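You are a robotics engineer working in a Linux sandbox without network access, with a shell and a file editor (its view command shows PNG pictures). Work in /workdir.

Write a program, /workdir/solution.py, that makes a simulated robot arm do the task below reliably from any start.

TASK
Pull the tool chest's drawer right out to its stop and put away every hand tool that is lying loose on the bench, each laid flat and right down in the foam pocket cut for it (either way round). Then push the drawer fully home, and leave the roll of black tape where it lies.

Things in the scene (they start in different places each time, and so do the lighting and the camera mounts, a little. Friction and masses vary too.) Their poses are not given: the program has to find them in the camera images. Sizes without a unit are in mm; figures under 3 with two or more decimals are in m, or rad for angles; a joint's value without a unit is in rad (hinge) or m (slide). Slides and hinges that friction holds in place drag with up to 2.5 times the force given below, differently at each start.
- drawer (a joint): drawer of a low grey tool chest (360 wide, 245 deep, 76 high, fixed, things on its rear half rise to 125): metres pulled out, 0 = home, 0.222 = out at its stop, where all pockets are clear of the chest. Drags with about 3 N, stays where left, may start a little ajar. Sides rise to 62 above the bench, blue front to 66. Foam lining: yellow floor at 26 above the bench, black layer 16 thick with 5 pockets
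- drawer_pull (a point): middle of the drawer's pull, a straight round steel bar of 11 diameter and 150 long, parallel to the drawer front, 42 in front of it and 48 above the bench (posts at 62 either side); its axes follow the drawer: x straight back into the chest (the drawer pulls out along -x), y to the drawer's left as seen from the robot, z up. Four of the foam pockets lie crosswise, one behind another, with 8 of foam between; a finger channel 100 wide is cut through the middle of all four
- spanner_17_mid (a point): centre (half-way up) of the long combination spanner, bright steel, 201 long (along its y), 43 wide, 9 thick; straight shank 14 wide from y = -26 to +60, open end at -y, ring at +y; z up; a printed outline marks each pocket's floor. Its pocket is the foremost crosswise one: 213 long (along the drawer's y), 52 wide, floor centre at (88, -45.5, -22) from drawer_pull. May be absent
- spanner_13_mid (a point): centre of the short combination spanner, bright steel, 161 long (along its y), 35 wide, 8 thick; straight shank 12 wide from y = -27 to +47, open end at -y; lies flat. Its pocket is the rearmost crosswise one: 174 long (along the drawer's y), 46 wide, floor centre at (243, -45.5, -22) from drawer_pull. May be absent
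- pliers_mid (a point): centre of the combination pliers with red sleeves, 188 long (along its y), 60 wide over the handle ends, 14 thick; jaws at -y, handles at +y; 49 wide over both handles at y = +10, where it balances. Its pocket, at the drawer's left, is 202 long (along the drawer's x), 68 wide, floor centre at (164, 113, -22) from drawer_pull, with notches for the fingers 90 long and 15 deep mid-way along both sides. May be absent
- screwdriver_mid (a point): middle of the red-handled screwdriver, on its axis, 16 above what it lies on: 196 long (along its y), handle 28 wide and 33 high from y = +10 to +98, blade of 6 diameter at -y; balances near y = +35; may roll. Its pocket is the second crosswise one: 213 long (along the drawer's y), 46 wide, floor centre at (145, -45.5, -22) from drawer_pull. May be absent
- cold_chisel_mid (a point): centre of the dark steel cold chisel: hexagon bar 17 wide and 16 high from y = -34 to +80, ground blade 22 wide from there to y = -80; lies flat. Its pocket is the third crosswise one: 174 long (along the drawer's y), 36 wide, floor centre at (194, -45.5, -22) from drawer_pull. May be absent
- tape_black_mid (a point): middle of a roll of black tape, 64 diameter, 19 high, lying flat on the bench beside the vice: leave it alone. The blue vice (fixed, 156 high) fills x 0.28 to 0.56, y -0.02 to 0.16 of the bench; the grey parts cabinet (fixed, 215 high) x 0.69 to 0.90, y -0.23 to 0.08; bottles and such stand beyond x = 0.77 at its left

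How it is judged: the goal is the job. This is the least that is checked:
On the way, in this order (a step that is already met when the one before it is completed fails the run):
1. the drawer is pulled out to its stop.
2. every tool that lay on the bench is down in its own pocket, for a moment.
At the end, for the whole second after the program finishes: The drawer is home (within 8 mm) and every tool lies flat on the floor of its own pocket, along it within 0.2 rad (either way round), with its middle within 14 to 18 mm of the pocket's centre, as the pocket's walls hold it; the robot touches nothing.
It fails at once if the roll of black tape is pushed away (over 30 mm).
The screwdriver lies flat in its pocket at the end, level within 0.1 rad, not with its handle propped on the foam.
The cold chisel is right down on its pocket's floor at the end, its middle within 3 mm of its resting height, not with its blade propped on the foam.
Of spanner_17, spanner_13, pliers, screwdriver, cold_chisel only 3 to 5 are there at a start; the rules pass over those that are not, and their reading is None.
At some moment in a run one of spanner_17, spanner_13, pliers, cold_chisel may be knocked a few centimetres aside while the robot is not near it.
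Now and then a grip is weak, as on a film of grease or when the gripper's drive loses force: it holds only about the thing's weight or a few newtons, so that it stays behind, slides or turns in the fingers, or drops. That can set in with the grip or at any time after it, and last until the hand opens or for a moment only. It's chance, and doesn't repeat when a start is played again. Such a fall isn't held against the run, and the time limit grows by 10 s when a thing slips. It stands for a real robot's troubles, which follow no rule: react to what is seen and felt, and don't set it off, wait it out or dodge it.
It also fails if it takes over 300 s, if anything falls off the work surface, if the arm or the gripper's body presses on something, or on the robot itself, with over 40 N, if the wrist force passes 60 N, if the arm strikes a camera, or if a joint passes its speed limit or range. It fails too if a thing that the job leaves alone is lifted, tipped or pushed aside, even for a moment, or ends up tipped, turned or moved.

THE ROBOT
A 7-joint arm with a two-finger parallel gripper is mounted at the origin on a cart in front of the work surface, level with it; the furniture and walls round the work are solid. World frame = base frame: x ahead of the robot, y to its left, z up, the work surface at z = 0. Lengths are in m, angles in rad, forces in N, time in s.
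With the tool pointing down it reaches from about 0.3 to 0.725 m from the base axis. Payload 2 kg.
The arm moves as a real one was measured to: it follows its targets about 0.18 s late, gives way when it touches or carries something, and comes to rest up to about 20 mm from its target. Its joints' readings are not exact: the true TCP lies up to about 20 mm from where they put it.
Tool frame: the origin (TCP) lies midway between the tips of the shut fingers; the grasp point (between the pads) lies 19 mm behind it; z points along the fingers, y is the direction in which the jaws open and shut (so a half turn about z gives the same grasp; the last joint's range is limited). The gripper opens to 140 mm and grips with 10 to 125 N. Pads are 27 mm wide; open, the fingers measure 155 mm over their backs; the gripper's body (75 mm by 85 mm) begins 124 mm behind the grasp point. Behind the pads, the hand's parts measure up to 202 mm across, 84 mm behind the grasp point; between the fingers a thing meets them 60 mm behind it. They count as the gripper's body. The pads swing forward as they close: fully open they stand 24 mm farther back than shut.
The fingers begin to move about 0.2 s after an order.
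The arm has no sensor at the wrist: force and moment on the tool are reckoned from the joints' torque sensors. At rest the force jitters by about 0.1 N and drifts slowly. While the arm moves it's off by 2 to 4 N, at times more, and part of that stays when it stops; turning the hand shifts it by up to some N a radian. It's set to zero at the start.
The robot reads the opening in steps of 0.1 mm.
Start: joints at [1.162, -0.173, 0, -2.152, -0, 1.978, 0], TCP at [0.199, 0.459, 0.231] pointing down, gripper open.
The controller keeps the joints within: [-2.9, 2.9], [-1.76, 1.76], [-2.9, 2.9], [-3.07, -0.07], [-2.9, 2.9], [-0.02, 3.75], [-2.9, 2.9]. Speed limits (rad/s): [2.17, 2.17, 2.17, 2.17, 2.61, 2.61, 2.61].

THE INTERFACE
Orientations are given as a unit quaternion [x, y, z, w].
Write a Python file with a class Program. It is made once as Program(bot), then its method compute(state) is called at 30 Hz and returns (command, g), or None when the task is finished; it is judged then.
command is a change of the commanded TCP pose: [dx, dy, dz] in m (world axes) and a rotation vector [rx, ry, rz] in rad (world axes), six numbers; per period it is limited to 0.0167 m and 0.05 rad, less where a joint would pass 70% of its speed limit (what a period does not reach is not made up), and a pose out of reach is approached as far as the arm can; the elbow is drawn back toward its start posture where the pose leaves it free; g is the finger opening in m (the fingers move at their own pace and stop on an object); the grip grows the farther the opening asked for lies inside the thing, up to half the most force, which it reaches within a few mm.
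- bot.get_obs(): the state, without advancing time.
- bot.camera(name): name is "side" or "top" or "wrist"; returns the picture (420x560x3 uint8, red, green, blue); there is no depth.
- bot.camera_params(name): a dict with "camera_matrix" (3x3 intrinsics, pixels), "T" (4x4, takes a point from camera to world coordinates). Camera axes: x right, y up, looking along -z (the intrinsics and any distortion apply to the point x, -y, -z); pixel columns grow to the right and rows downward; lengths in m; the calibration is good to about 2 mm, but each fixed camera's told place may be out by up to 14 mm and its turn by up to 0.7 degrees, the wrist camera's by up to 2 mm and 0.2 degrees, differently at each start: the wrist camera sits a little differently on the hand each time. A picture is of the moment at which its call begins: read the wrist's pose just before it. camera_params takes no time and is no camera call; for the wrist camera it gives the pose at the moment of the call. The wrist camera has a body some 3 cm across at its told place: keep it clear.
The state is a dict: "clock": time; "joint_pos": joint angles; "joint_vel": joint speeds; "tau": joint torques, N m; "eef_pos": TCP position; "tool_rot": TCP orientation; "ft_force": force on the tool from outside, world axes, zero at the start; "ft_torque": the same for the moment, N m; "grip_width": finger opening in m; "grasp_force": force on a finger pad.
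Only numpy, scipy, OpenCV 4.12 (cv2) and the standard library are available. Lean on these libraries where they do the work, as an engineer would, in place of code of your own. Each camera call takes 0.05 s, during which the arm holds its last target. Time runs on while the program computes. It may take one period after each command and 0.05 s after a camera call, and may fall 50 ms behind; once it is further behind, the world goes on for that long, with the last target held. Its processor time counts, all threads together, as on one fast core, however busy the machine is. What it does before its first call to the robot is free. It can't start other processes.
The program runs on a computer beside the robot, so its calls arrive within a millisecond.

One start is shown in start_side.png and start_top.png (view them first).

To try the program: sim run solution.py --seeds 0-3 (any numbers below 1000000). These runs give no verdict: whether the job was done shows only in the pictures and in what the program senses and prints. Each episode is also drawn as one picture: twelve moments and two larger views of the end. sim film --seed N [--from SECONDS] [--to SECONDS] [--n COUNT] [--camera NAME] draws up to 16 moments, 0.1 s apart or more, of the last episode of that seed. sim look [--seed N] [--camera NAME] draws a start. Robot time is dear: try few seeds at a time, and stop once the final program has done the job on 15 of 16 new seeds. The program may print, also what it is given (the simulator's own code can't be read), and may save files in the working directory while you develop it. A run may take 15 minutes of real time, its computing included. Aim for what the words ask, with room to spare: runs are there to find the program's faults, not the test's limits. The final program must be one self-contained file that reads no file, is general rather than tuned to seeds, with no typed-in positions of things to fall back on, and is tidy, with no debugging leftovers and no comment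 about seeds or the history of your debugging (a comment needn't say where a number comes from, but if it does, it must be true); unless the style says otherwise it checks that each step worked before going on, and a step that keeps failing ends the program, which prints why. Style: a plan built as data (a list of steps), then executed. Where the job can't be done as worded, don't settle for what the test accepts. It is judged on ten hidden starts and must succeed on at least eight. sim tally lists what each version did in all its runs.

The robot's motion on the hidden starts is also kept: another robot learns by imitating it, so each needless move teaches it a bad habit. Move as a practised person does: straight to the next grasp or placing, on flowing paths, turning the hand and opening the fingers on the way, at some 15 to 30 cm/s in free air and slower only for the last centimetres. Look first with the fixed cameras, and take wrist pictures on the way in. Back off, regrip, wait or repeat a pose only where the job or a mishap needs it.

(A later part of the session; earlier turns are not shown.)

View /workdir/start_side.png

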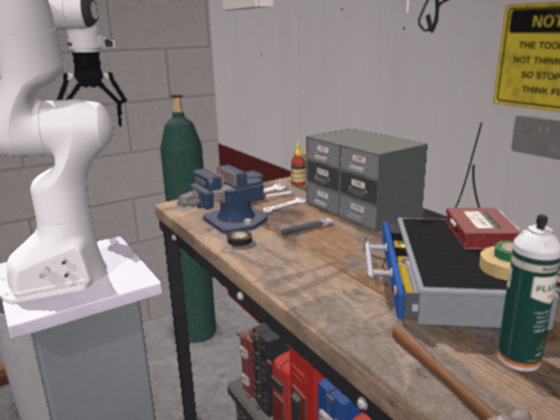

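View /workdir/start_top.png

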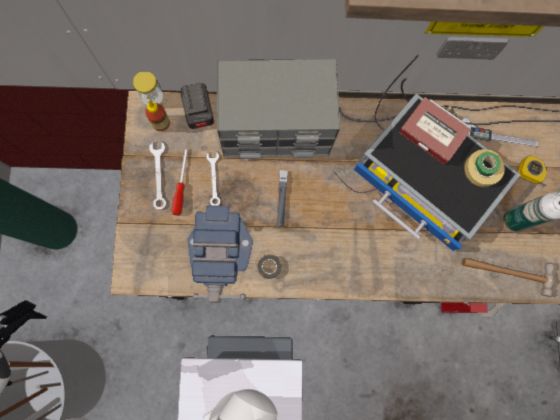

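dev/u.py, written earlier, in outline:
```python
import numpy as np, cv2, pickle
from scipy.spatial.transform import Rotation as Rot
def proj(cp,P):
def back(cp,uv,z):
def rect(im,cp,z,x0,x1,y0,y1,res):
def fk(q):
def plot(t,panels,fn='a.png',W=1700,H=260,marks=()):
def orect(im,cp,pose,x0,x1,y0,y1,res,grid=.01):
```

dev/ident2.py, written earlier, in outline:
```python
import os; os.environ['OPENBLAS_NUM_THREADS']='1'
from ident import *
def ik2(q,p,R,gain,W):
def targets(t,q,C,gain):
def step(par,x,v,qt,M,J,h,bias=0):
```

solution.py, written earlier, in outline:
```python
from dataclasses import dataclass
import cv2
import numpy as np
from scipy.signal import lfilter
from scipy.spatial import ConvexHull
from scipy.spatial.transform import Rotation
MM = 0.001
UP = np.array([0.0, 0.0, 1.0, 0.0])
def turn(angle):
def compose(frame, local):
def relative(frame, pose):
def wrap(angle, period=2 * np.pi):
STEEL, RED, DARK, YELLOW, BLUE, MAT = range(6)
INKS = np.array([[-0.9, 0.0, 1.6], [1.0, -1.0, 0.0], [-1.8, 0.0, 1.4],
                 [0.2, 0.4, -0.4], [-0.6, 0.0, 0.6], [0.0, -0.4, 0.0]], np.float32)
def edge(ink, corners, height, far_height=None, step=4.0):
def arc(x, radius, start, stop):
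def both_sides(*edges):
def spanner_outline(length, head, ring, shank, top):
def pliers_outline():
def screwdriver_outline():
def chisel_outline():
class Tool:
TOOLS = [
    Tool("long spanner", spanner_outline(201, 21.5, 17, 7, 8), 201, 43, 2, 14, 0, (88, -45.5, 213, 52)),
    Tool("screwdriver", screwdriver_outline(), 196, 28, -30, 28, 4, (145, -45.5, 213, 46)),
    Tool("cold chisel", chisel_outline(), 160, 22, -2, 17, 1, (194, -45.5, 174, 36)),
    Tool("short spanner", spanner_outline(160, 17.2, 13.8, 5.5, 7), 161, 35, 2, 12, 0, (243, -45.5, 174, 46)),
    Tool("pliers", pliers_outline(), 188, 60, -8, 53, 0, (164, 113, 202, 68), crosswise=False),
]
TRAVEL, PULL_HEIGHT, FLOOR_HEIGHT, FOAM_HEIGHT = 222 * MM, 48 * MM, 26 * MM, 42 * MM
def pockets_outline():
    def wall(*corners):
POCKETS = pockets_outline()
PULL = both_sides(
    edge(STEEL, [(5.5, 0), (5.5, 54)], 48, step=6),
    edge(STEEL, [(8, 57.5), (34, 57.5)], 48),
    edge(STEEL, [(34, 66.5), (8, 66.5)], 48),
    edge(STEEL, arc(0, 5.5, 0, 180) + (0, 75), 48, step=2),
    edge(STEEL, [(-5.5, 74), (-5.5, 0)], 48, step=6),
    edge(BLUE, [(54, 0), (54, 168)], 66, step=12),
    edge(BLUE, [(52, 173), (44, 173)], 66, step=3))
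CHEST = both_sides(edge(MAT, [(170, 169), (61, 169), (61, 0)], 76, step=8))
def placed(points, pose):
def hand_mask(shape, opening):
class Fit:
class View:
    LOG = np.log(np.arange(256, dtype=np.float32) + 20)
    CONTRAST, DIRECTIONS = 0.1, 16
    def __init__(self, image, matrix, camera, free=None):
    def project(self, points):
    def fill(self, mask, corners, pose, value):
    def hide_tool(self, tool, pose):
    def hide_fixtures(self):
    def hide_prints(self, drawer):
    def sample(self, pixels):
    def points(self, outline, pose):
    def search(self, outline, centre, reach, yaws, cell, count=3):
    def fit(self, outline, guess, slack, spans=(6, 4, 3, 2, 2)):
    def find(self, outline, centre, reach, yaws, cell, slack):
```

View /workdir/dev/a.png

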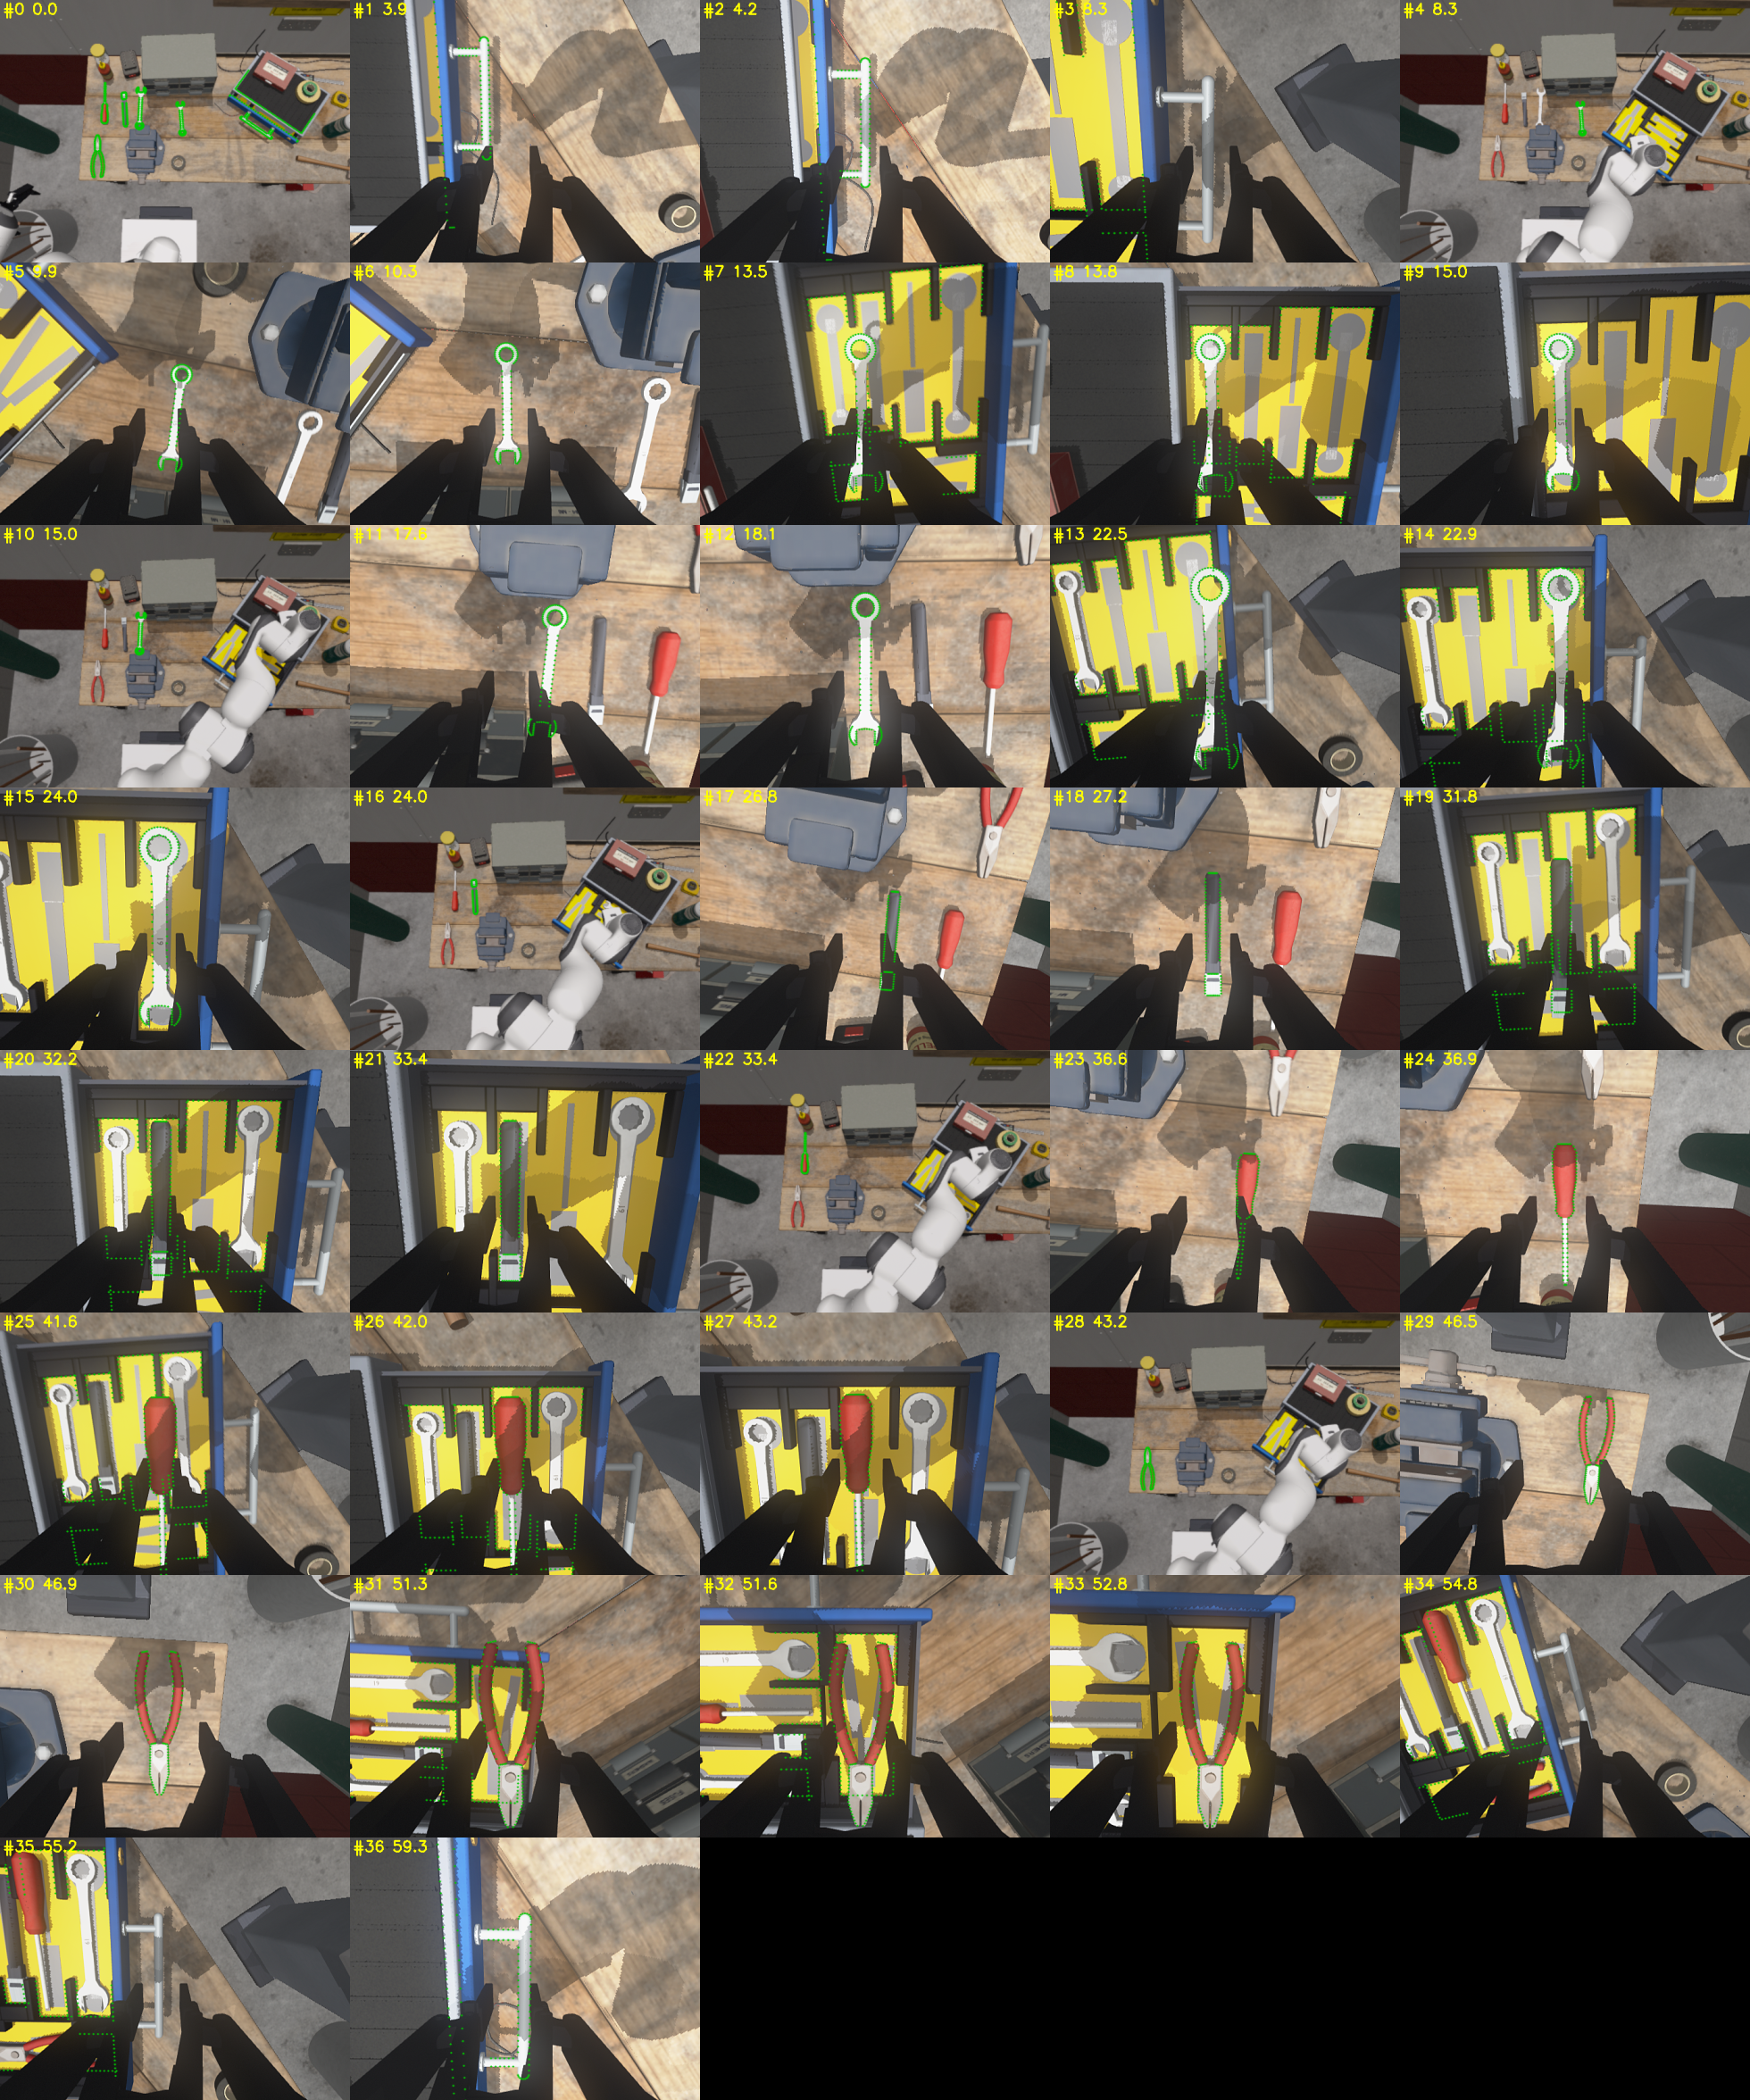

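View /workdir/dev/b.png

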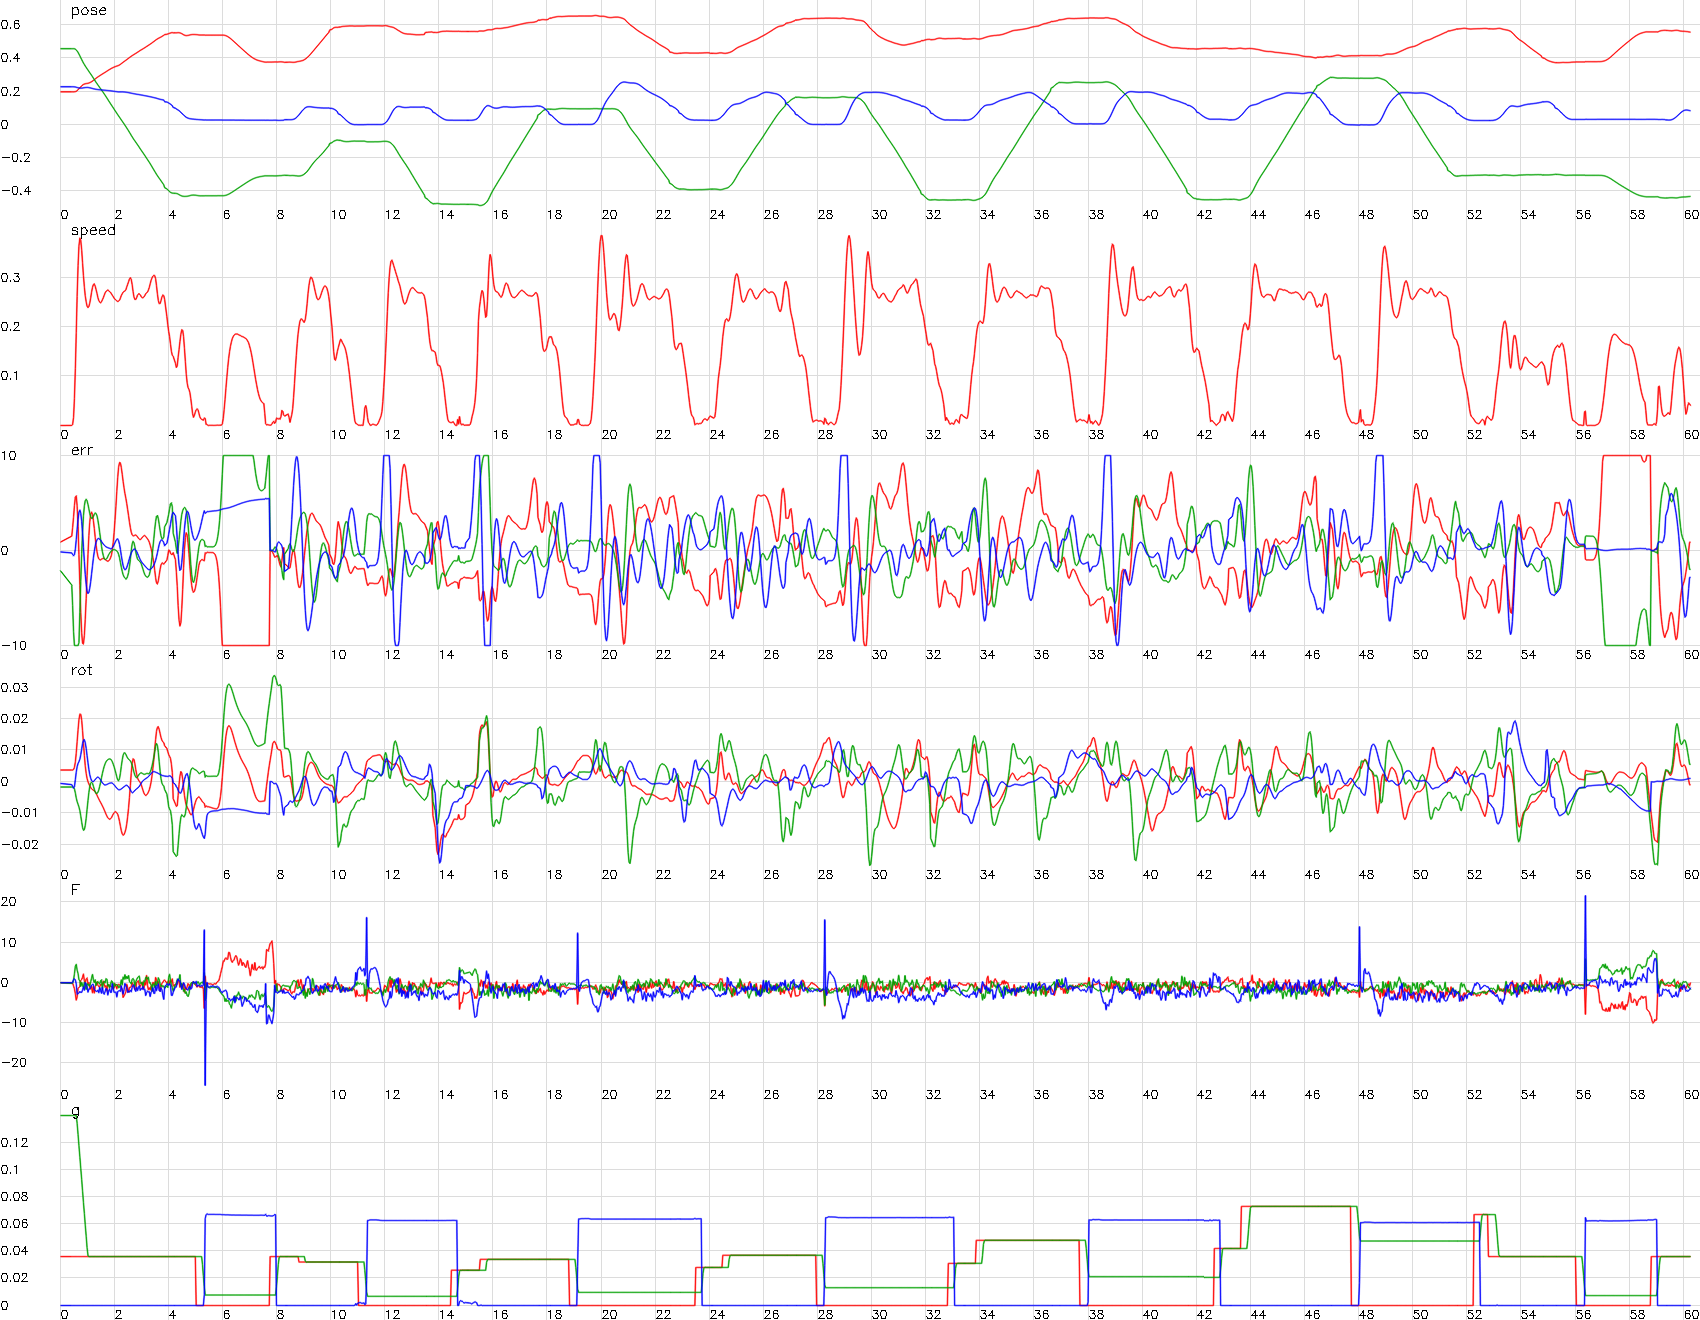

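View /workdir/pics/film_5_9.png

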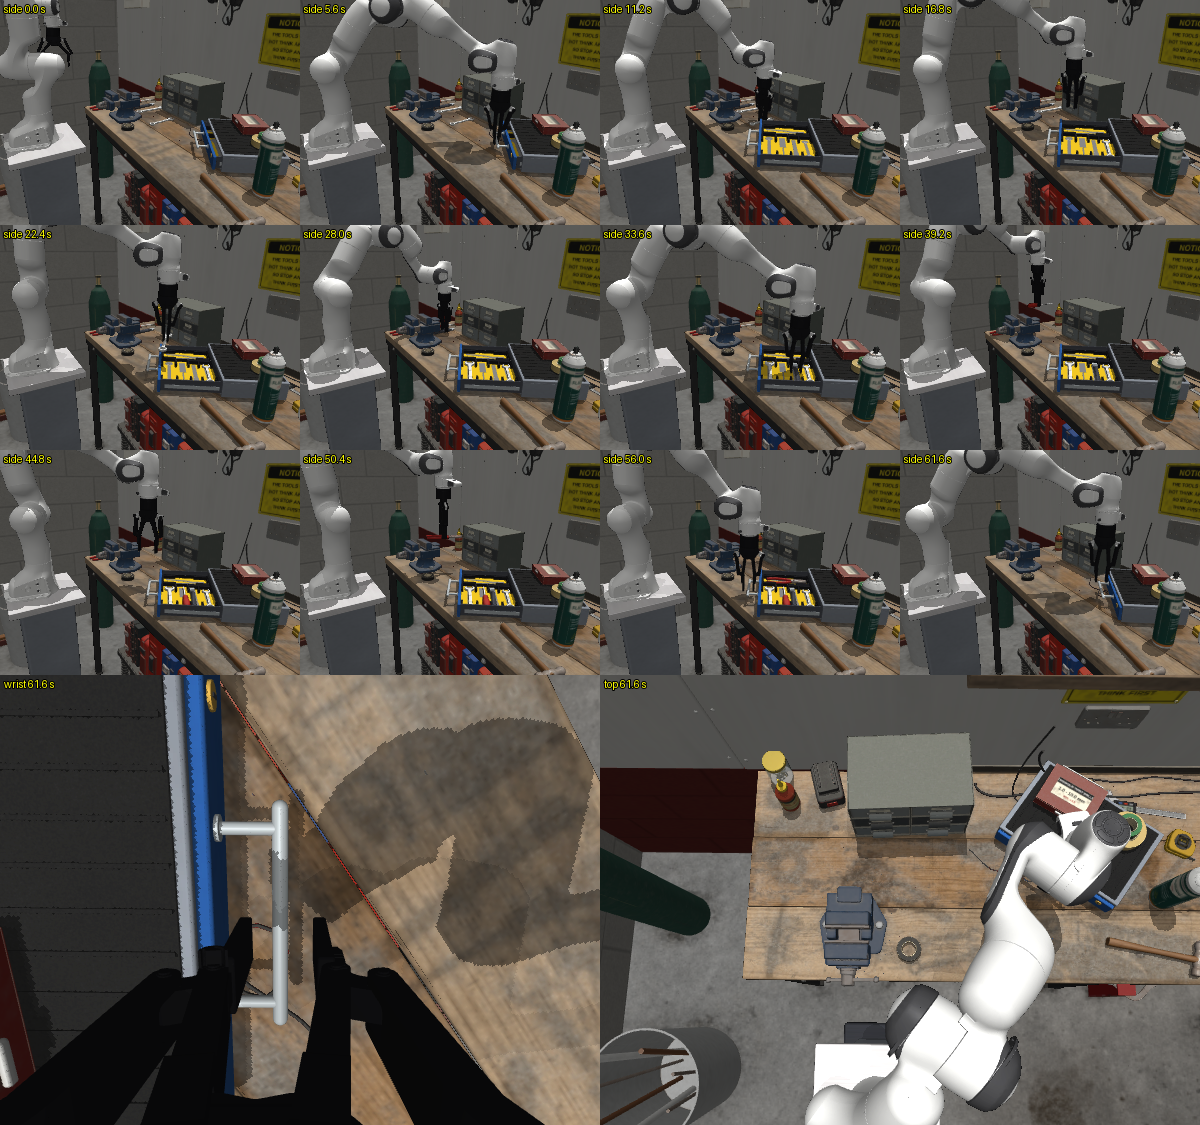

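```bash
cd /workdir/dev; python3 rep.py 9 26 34.5 >/dev/null; cat > t3.py <<'E'
from u import *
import sys;sys.path.insert(0,'..')
import solution as S
L=pickle.load(open('logs/s9.pkl','rb'));C=S.Calibration();C.estimate[:13]=[0,0.0061,0.0094,-0.0044,0.0212,-0.0123,-0.0184,0.0013,0.0027,0.0008,0.0004,-0.0004,-0.0001]
d=pickle.load(open('s0.pkl','rb'));X=np.linalg.inv(fk(d['st']['joint_pos']))@d['wrist'][1]['T']
o=[]
for f in L['fits']:
    if f['name']!='pockets': continue
    t,im,K,T,free=L['ims'][f['n']];i=min(range(len(L['log'])),key=lambda i:abs(L['log'][i][0]['clock']-t));st=L['log'][i][0];q=st['joint_pos']
    v=S.View(im,K,C.true_camera(q,fk(q)@X),free);D=np.array([.3826,-.2984,0,-.614,0,0])
    r=v.find(S.POCKETS,D,.012,[D[3]],.003,S.FLAT);r2=v.fit(S.POCKETS,r.pose,S.LOOSE)
    vel=(L['log'][i][0]['eef_pos']-L['log'][i-1][0]['eef_pos'])*30
    print(f['n'],round(r.score,2),((r.pose-D)*1000).round(1)[[0,1,3]],round(r2.score,2),((r2.pose-D)*1000).round(1),(np.sqrt(np.diag(r2.covariance))*1000).round(1),vel.round(2))
    if f['n'] in(3,7,13,31):
        im=cv2.resize(im[...,::-1],None,fx=1.7,fy=1.7)
        for p in v.project(S.placed(v.points(S.POCKETS,D),D)): cv2.circle(im,(int((p[0]+.5)*1.7),int((p[1]+.5)*1.7)),1,(0,0,255),-1)
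        o.append(im)
cv2.imwrite('a.png',np.vstack([np.hstack(o[:2]),np.hstack(o[2:])]))
E
python3 t3.py
```

View /workdir/dev/a.png

View /workdir/dev/b.png

```text
3 0.37 [ 0.8  1.  -6.4] 0.62 [ 10.6   1.9 -16.9 -14.7 -62.6 -29. ] [ 3.8  2.1  4.2 11.7 15.1 21. ] [-0.01 -0.    0.02]
7 0.65 [-1.  -2.7  5.4] 0.8 [-0.2 -1.9  3.2  1.7  7.7 -6.8] [0.3 0.2 0.9 1.6 6.1 5.3] [ 0.01 -0.26 -0.  ]
8 0.82 [ 0.1 -0.2 -0.3] 0.88 [-0.   0.1  1.3 -1.2 12.7  1.8] [0.4 0.3 0.7 1.9 6.9 4.6] [-0.01 -0.05 -0.14]
13 0.74 [-0.7 -1.7  1.8] 0.77 [-1.  -1.9 -1.   3.9 -6.6  2.5] [0.4 0.6 2.  2.7 7.4 6.7] [-0.11 -0.21 -0.12]
14 0.79 [-0.1 -0.3  0.8] 0.84 [ -0.2  -0.8  -2.7   2.9 -12.9   6.4] [0.4 0.4 1.8 2.3 7.1 6. ] [ 0.01 -0.03 -0.16]
19 0.86 [-0.5 -1.9  3.2] 0.88 [-0.  -1.5  2.1  1.2  2.8 -2.3] [0.3 0.3 1.4 1.8 7.2 8. ] [ 0.03 -0.24 -0.05]
20 0.94 [ 0.  -0.2  0.1] 0.95 [-0.1 -0.2  0.2  0.6  3.5 -1.1] [0.6 0.4 1.4 2.8 7.4 9.6] [-0.01 -0.01 -0.17]
25 0.76 [-0.7 -2.2  2.9] 0.82 [ -0.8  -2.1  -0.3   3.7 -10.3   4.9] [0.4 0.4 2.1 2.6 8.8 9.1] [-0.01 -0.28 -0.06]
26 0.93 [ 0.1 -0.3 -0.5] 0.94 [ 0.2 -0.3 -0.1 -0.2 -2.   3.9] [0.4 0.3 1.9 2.3 8.2 9.6] [-0.   -0.02 -0.15]
31 0.78 [ 0.4 -0.6  1.8] 0.77 [  0.8  -1.2  -3.5   2.1 -13.5  -0.1] [ 0.5  0.8  2.7  5.4  9.  14.3] [ 0.06 -0.24 -0.09]
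32 0.83 [ 0.5  0.4 -0.5] 0.84 [  0.4  -0.1  -0.4  -0.1  -4.6 -12.1] [ 0.4  0.5  2.   2.7  9.5 13.3] [ 0.03 -0.03 -0.17]
34 0.72 [-1.2 -0.6  6. ] 0.72 [-1.3 -0.4  0.2  6.2 -6.4  1.2] [0.4 0.6 1.  3.2 4.6 8.3] [-0.13 -0.01  0.03]
35 0.69 [-0.3  0.4 -2.6] 0.72 [ -0.6  -0.1  -1.4   1.3 -11.9  -1.4] [ 0.6  0.7  1.6  4.6  8.1 12. ] [-0.02  0.01 -0.15]
```

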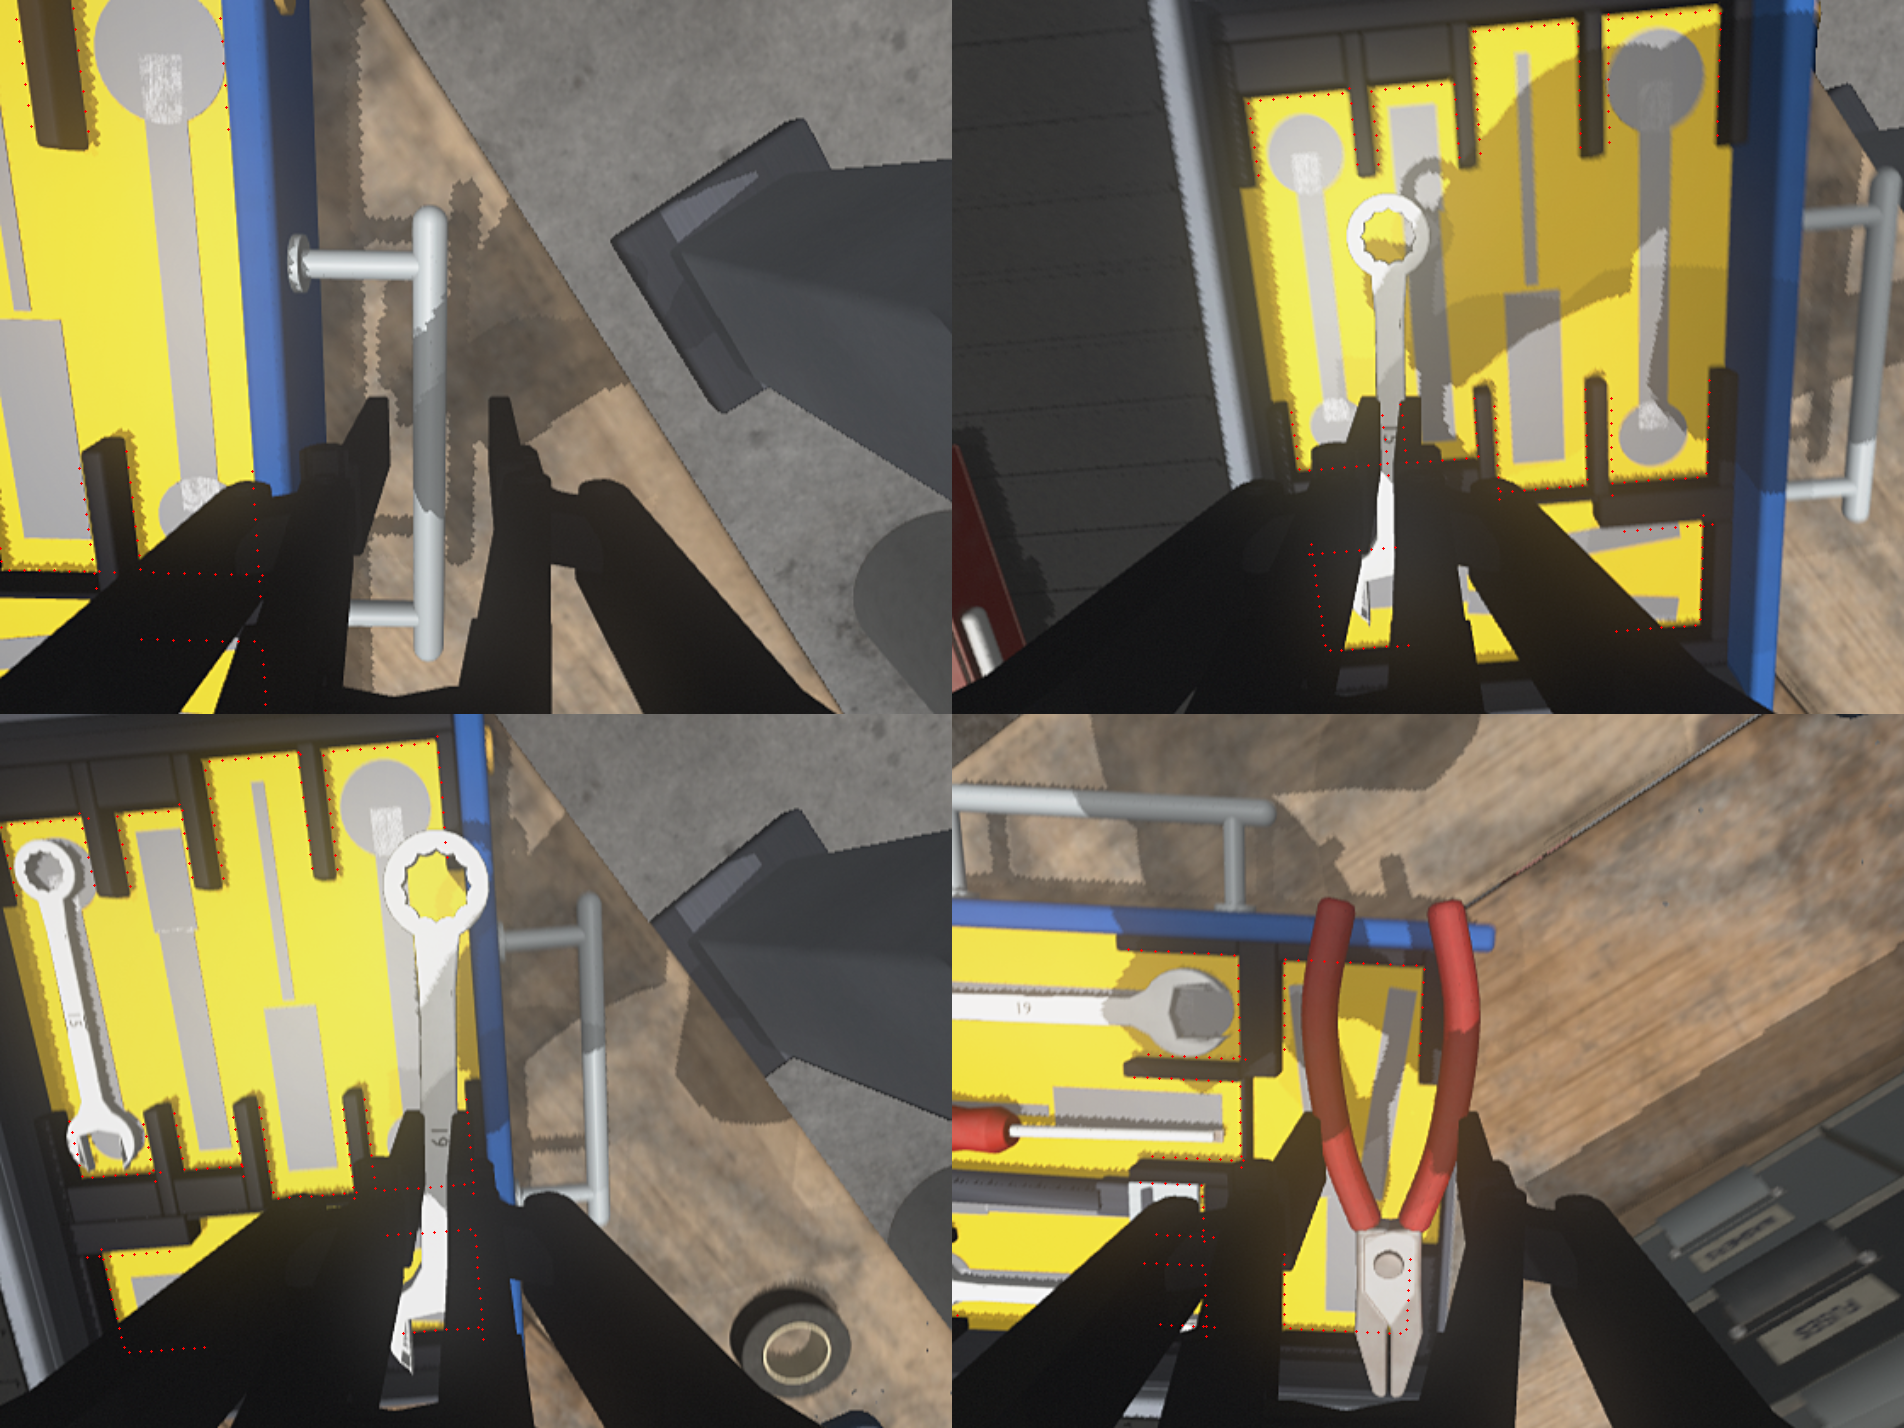

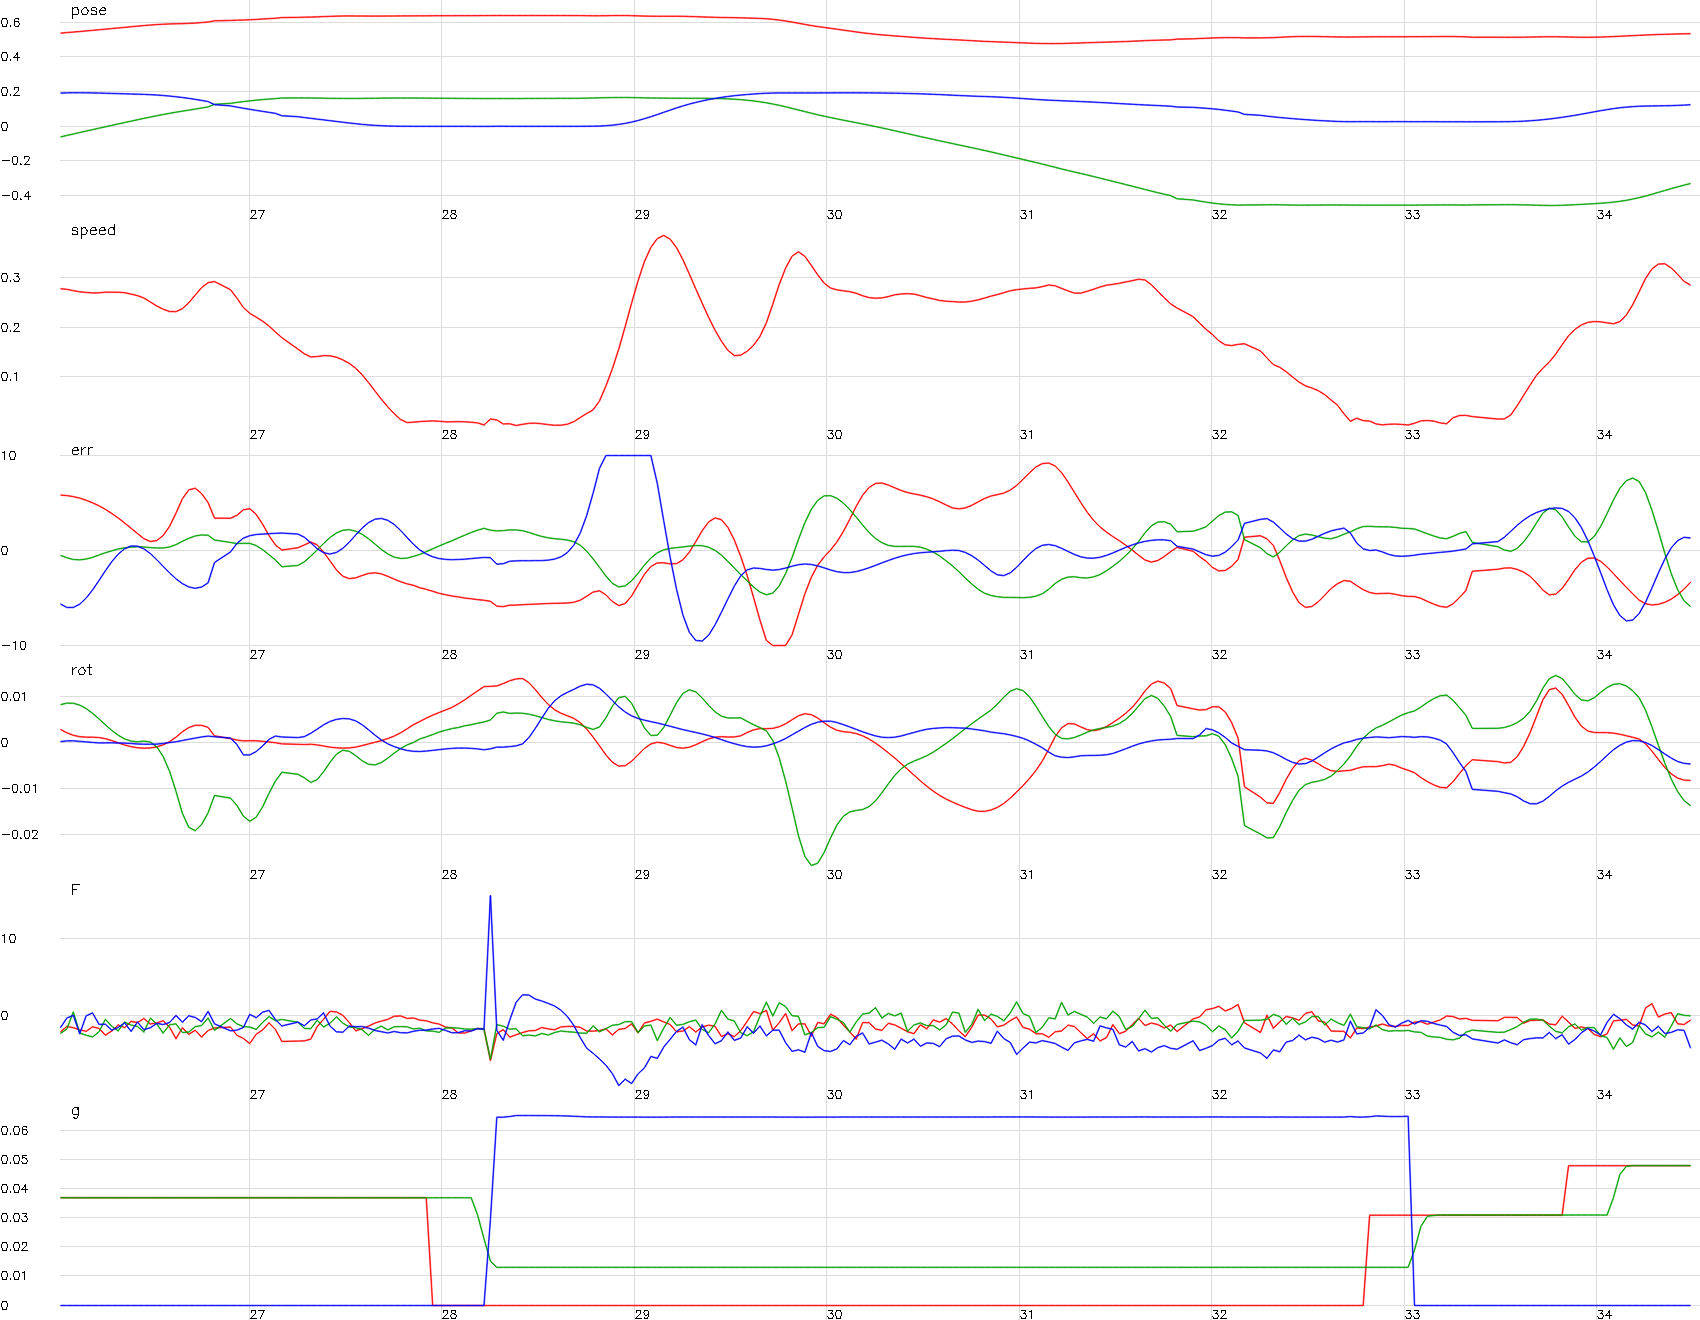

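```bash
cd /workdir/dev; cat > ident3.py <<'E'
from ident2 import *
from multiprocessing import Pool
def loadL(s):
    log=pickle.load(open(f'logs/s{s}.pkl','rb'))['log'][:-1]
    t=np.array([l[0]['clock'] for l in log]);q=np.array([l[0]['joint_pos'] for l in log]);p=log[0][0]['eef_pos'].copy();R=Rot.from_quat(log[0][0]['tool_rot']);C=[]
    for l in log: p=p+l[5][:3];R=Rot.from_rotvec(l[5][3:])*R;C.append((p,R.as_matrix()))
    return t,q,C
t,q,qd,C=load(1);Ds=[(t,q,targets(t,q,C,.02),[mass(x) for x in q],[jac(x)[2] for x in q],0,np.searchsorted(t,26))]
t,q,C=loadL(9);Q=targets(t,q,C,.02);Ms=[mass(x) for x in q];Js=[jac(x)[2] for x in q]
Q+=0
tt=t.copy();dt=np.diff(t);tt[:-1]+=np.where(dt>.04,dt-1/30,0)
def sim2(par,d):
    t,q,Q,Ms,Js,i0,i1=d;B=len(par);x=np.tile(q[i0],(B,1));v=x*0;o=[];tc=t.copy();tc[:-1]=t[1:]-1/30
    T2=np.ravel(np.c_[tc-1/30+1e-6,tc]);Q2=np.stack([np.vstack([Q[:1],Q[:-1]]),Q],1).reshape(-1,7)
    for i in range(i0,i1-1):
        n=max(2,int(round((t[i+1]-t[i])*60)));h=(t[i+1]-t[i])/n
        for k in range(n):
            s=t[i]+h*(k+1)-par[:,27];qt=np.stack([np.interp(s,T2,Q2[:,j]) for j in range(7)],1)
            x,v=step(par,x,v,qt,Ms[i],Js[i],h,np.log(par[:,28:35]))
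        o.append(np.c_[(x-q[i+1])@Js[i+1].T*[1000,1000,1000,300,300,300],(x-q[i+1])*10])
    return np.array(o).transpose(1,0,2)
for a,b in((15,19),(23.7,28.2),(33.2,37.9),(43,47.8),(11.6,14.4),(19.3,23.3),(28.5,32.7)): Ds.append((t,q,Q,Ms,Js,np.searchsorted(t,a),np.searchsorted(t,b)))
def ev(X): return np.concatenate([sim2(np.exp(X),d)[:,20:] for d in Ds],1)
if __name__=='__main__':
    x=np.log(np.load('par.npy'));P=Pool(4)
    for it in range(30):
        X=np.vstack([x,x+.03*np.eye(len(x))]);R=np.concatenate(P.map(ev,np.array_split(X,4)));r=R.reshape(len(X),-1)
        Jm=(r[1:]-r[0]).T/.03;lam=20
        x=x+np.clip(np.linalg.solve(Jm.T@Jm+(lam+300)*np.eye(len(x)),-Jm.T@r[0]-lam*(x-np.log(P0))),-.2,.2)
        if it%6==0 or it==29: print(np.sqrt((R[0]**2).mean(0))[:6])
    print(np.exp(x));np.save('par2.npy',np.exp(x))
E
time python3 ident3.py
cat > tune2.py <<'E'
from ident2 import *
import sys;sys.path.insert(0,'..')
import solution as S
from multiprocessing import Pool
def run(a,show=False):
    cfg,pf=a;par=np.load(pf)
    for k,v in cfg.items(): setattr(S.Arm if k in 'PID' else S,k,np.array(v) if k in'PID' else v)
    q=np.array([-.18,.1,0,-1.9,0,2,-.3])
    for i in range(5): q=ik2(q,np.array([.55,-.1,.1]),down(0).as_matrix(),.2,W)
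    x=q[None].copy();v=x*0;ts=[0];Q=[q];t=0
    def st():
        p,R,J=jac(x[0]);return dict(clock=t,joint_pos=x[0],joint_vel=v[0],eef_pos=p,tool_rot=Rot.from_matrix(R).as_quat(),grip_width=.03)
    arm=S.Arm(st(),S.Calibration());E=[];m=[];V=[];rng=np.random.default_rng(0)
    for G in ([.56,-.48,.026,.95],[.65,.1,0,0],[.43,-.4,.026,.95],[.64,.17,0.,.05],[.51,-.45,.026,.95],[.41,.28,0,-.1],[.58,-.31,.026,-.6],[.59,-.09,0,.1],[.47,-.43,.026,.95],[.65,.26,0,.1]):
        G=np.array(G,float);legs=S.route(arm.goal,G,S.hand_points(.03),S.FIXTURES,.09);arm.follow(legs+[(G+.015*S.UP,S.DESCENT),(G,S.CREEP)]);n=0
        while t<arm.end+.55:
            arm.sense(st());dt=1/30
            if n<2 and arm.end-t<(1.4,.9)[n]: arm.steer(G+np.r_[rng.normal(0,(.006,.001)[n],2),0,0]);n+=1;dt=.085;ts.append(t+.05-1e-6);Q.append(Q[-1])
            arm.command();Q.append(ik2(Q[-1],arm.position,arm.rotation.as_matrix(),.02,W));ts.append(t+dt-1/30+1e-6);M=mass(x[0]);J=jac(x[0])[2];QQ=np.array(Q[-12:]);k=int(round(dt*60))
            for i in range(1,k+1):
                qt=np.array([np.interp(t+i*dt/k-par[27],ts[-12:],QQ[:,j]) for j in range(7)]);x,v=step(par[None],x,v,qt[None],M,J,dt/k,np.log(par[28:35]))
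            E.append(arm.error);m.append(-.2<t-arm.end<.3);V.append(np.linalg.norm(J[:3]@v[0]));t+=dt
    E=np.array(E);m=np.array(m)
    if show: plot(np.arange(len(E))/30,[('e',np.c_[E[:,:3]*1000,m]),('r',E[:,3:]),('v',V)])
    return np.r_[np.sqrt((E[m]**2).mean(0))*1000,abs(E[m,:2]).max()*1000,np.sqrt((E[:,:3]**2).mean())*1000,max(V)*100].round(1)
def g(p,i,d,tp,ti,**k): return dict(dict(P=[p]*3+[tp,tp,p],I=[i]*3+[ti,ti,i],D=[d]*3+[d*tp/p]*2+[d],LAG=.21,BLEND=.6),**k)
if __name__=='__main__':
    C=[g(.6,3.8,.05,.6,3.8),g(.6,3.8,.05,.6,1),g(.6,3.8,.05,.3,.5),g(.6,3.8,.05,0,0),g(.6,3.8,.05,.6,0),g(.6,3.8,.05,1,.5),g(.8,4.5,.08,.5,.5),g(.6,3.8,.05,.5,.5,LAG=.24),g(.6,3.8,.05,.5,.5,LAG=.24,BLEND=.8),g(.8,4.5,.08,.5,.5,LAG=.24,BLEND=.8)]
    L=[(c,p) for c in C for p in('par.npy','par2.npy')]
    for a,r in zip(L,Pool(4).map(run,L)): print([v if np.isscalar(v) else (v[0],v[3]) for v in a[0].values()],r)
E
time python3 tune2.py
```

```text
[1.5831 1.9212 1.903  3.354  1.9652 3.4791]
[1.573  1.1542 1.8076 1.5744 1.2189 0.6505]
[1.5358 1.1167 1.7624 1.5907 1.2579 0.4965]
[1.5315 1.1143 1.7539 1.5947 1.2647 0.4682]
[1.5307 1.1147 1.7518 1.595  1.2658 0.4596]
[1.5304 1.1149 1.751  1.5949 1.2662 0.4563]
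[293.4959   4.8717  21.0311   0.7213 121.4123  72.5989 329.7882  28.4747 142.2835  75.222    4.0971  18.4307  13.7087  43.0595   8.5917  12.0154   8.7128
   0.4561   0.2918   1.3499   1.648    1.1725   3.0128   2.2521   0.1672   0.34     0.0174   0.1103   0.8506   4.2003   1.1476   0.5325   1.0623   1.4591
   0.9919]
[(0.6, 0.6), (3.8, 3.8), (0.05, 0.05), 0.21, 0.6] [ 2.4  1.   1.6  4.7  3.   6.2  5.7  3.3 37.2]
[(0.6, 0.6), (3.8, 3.8), (0.05, 0.05), 0.21, 0.6] [ 2.1  1.   1.7  2.4  2.7  6.1  5.6  3.4 39.3]
[(0.6, 0.6), (3.8, 1), (0.05, 0.05), 0.21, 0.6] [ 2.3  1.   1.6  7.1  8.2  5.7  6.1  3.4 37.8]
[(0.6, 0.6), (3.8, 1), (0.05, 0.05), 0.21, 0.6] [ 2.3  1.   1.6  3.2  7.7  6.6  6.   3.4 39. ]
[(0.6, 0.3), (3.8, 0.5), (0.05, 0.025), 0.21, 0.6] [ 2.5  1.1  1.6  7.  12.   5.9  6.1  3.4 37.7]
[(0.6, 0.3), (3.8, 0.5), (0.05, 0.025), 0.21, 0.6] [ 2.6  1.   1.7  3.5 11.1  6.8  6.   3.5 38.8]
[(0.6, 0), (3.8, 0), (0.05, 0.0), 0.21, 0.6] [ 2.5  1.2  1.6 14.  18.8  7.2  6.1  3.4 37.6]
[(0.6, 0), (3.8, 0), (0.05, 0.0), 0.21, 0.6] [ 2.9  1.3  1.7  6.9 20.2  7.1  6.4  3.5 38.8]
[(0.6, 0.6), (3.8, 0), (0.05, 0.05), 0.21, 0.6] [ 2.1  0.8  1.6  8.5 10.9  5.4  6.2  3.4 38. ]
[(0.6, 0.6), (3.8, 0), (0.05, 0.05), 0.21, 0.6] [ 2.4  0.8  1.6  4.  11.5  6.8  6.1  3.5 38.9]
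[(0.6, 1), (3.8, 0.5), (0.05, 0.08333333333333334), 0.21, 0.6] [ 2.3  1.1  1.6  4.7  6.9  5.2  6.4  3.4 38.9]
[(0.6, 1), (3.8, 0.5), (0.05, 0.08333333333333334), 0.21, 0.6] [ 2.4  0.9  1.6  2.6  6.1  6.5  6.4  3.4 39.9]
[(0.8, 0.5), (4.5, 0.5), (0.08, 0.049999999999999996), 0.21, 0.6] [ 2.   0.8  1.2  5.9 10.   5.8  4.5  3.  39.1]
[(0.8, 0.5), (4.5, 0.5), (0.08, 0.049999999999999996), 0.21, 0.6] [ 2.2  0.9  1.3  3.1  8.8  5.9  5.   3.  39.9]
[(0.6, 0.5), (3.8, 0.5), (0.05, 0.04166666666666667), 0.24, 0.6] [ 2.2  0.8  2.1  6.1 10.7  3.4  6.4  3.1 35.9]
[(0.6, 0.5), (3.8, 0.5), (0.05, 0.04166666666666667), 0.24, 0.6] [ 2.4  0.7  2.1  3.1  9.3  3.   6.3  3.1 37.6]
[(0.6, 0.5), (3.8, 0.5), (0.05, 0.04166666666666667), 0.24, 0.8] [ 1.9  0.9  1.8  5.3 10.   3.2  4.6  2.8 31.5]
[(0.6, 0.5), (3.8, 0.5), (0.05, 0.04166666666666667), 0.24, 0.8] [ 2.   0.8  1.7  3.3  8.5  3.1  4.9  2.8 33.1]
[(0.8, 0.5), (4.5, 0.5), (0.08, 0.049999999999999996), 0.24, 0.8] [ 1.8  0.8  1.7  5.4  9.7  3.3  3.4  2.5 32.5]
[(0.8, 0.5), (4.5, 0.5), (0.08, 0.049999999999999996), 0.24, 0.8] [ 2.   0.9  1.6  3.4  8.   3.6  3.6  2.5 35.9]

real	0m41.280s
user	2m25.848s
sys	0m0.667s

real	0m18.010s
user	0m54.897s
sys	0m0.201s
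```

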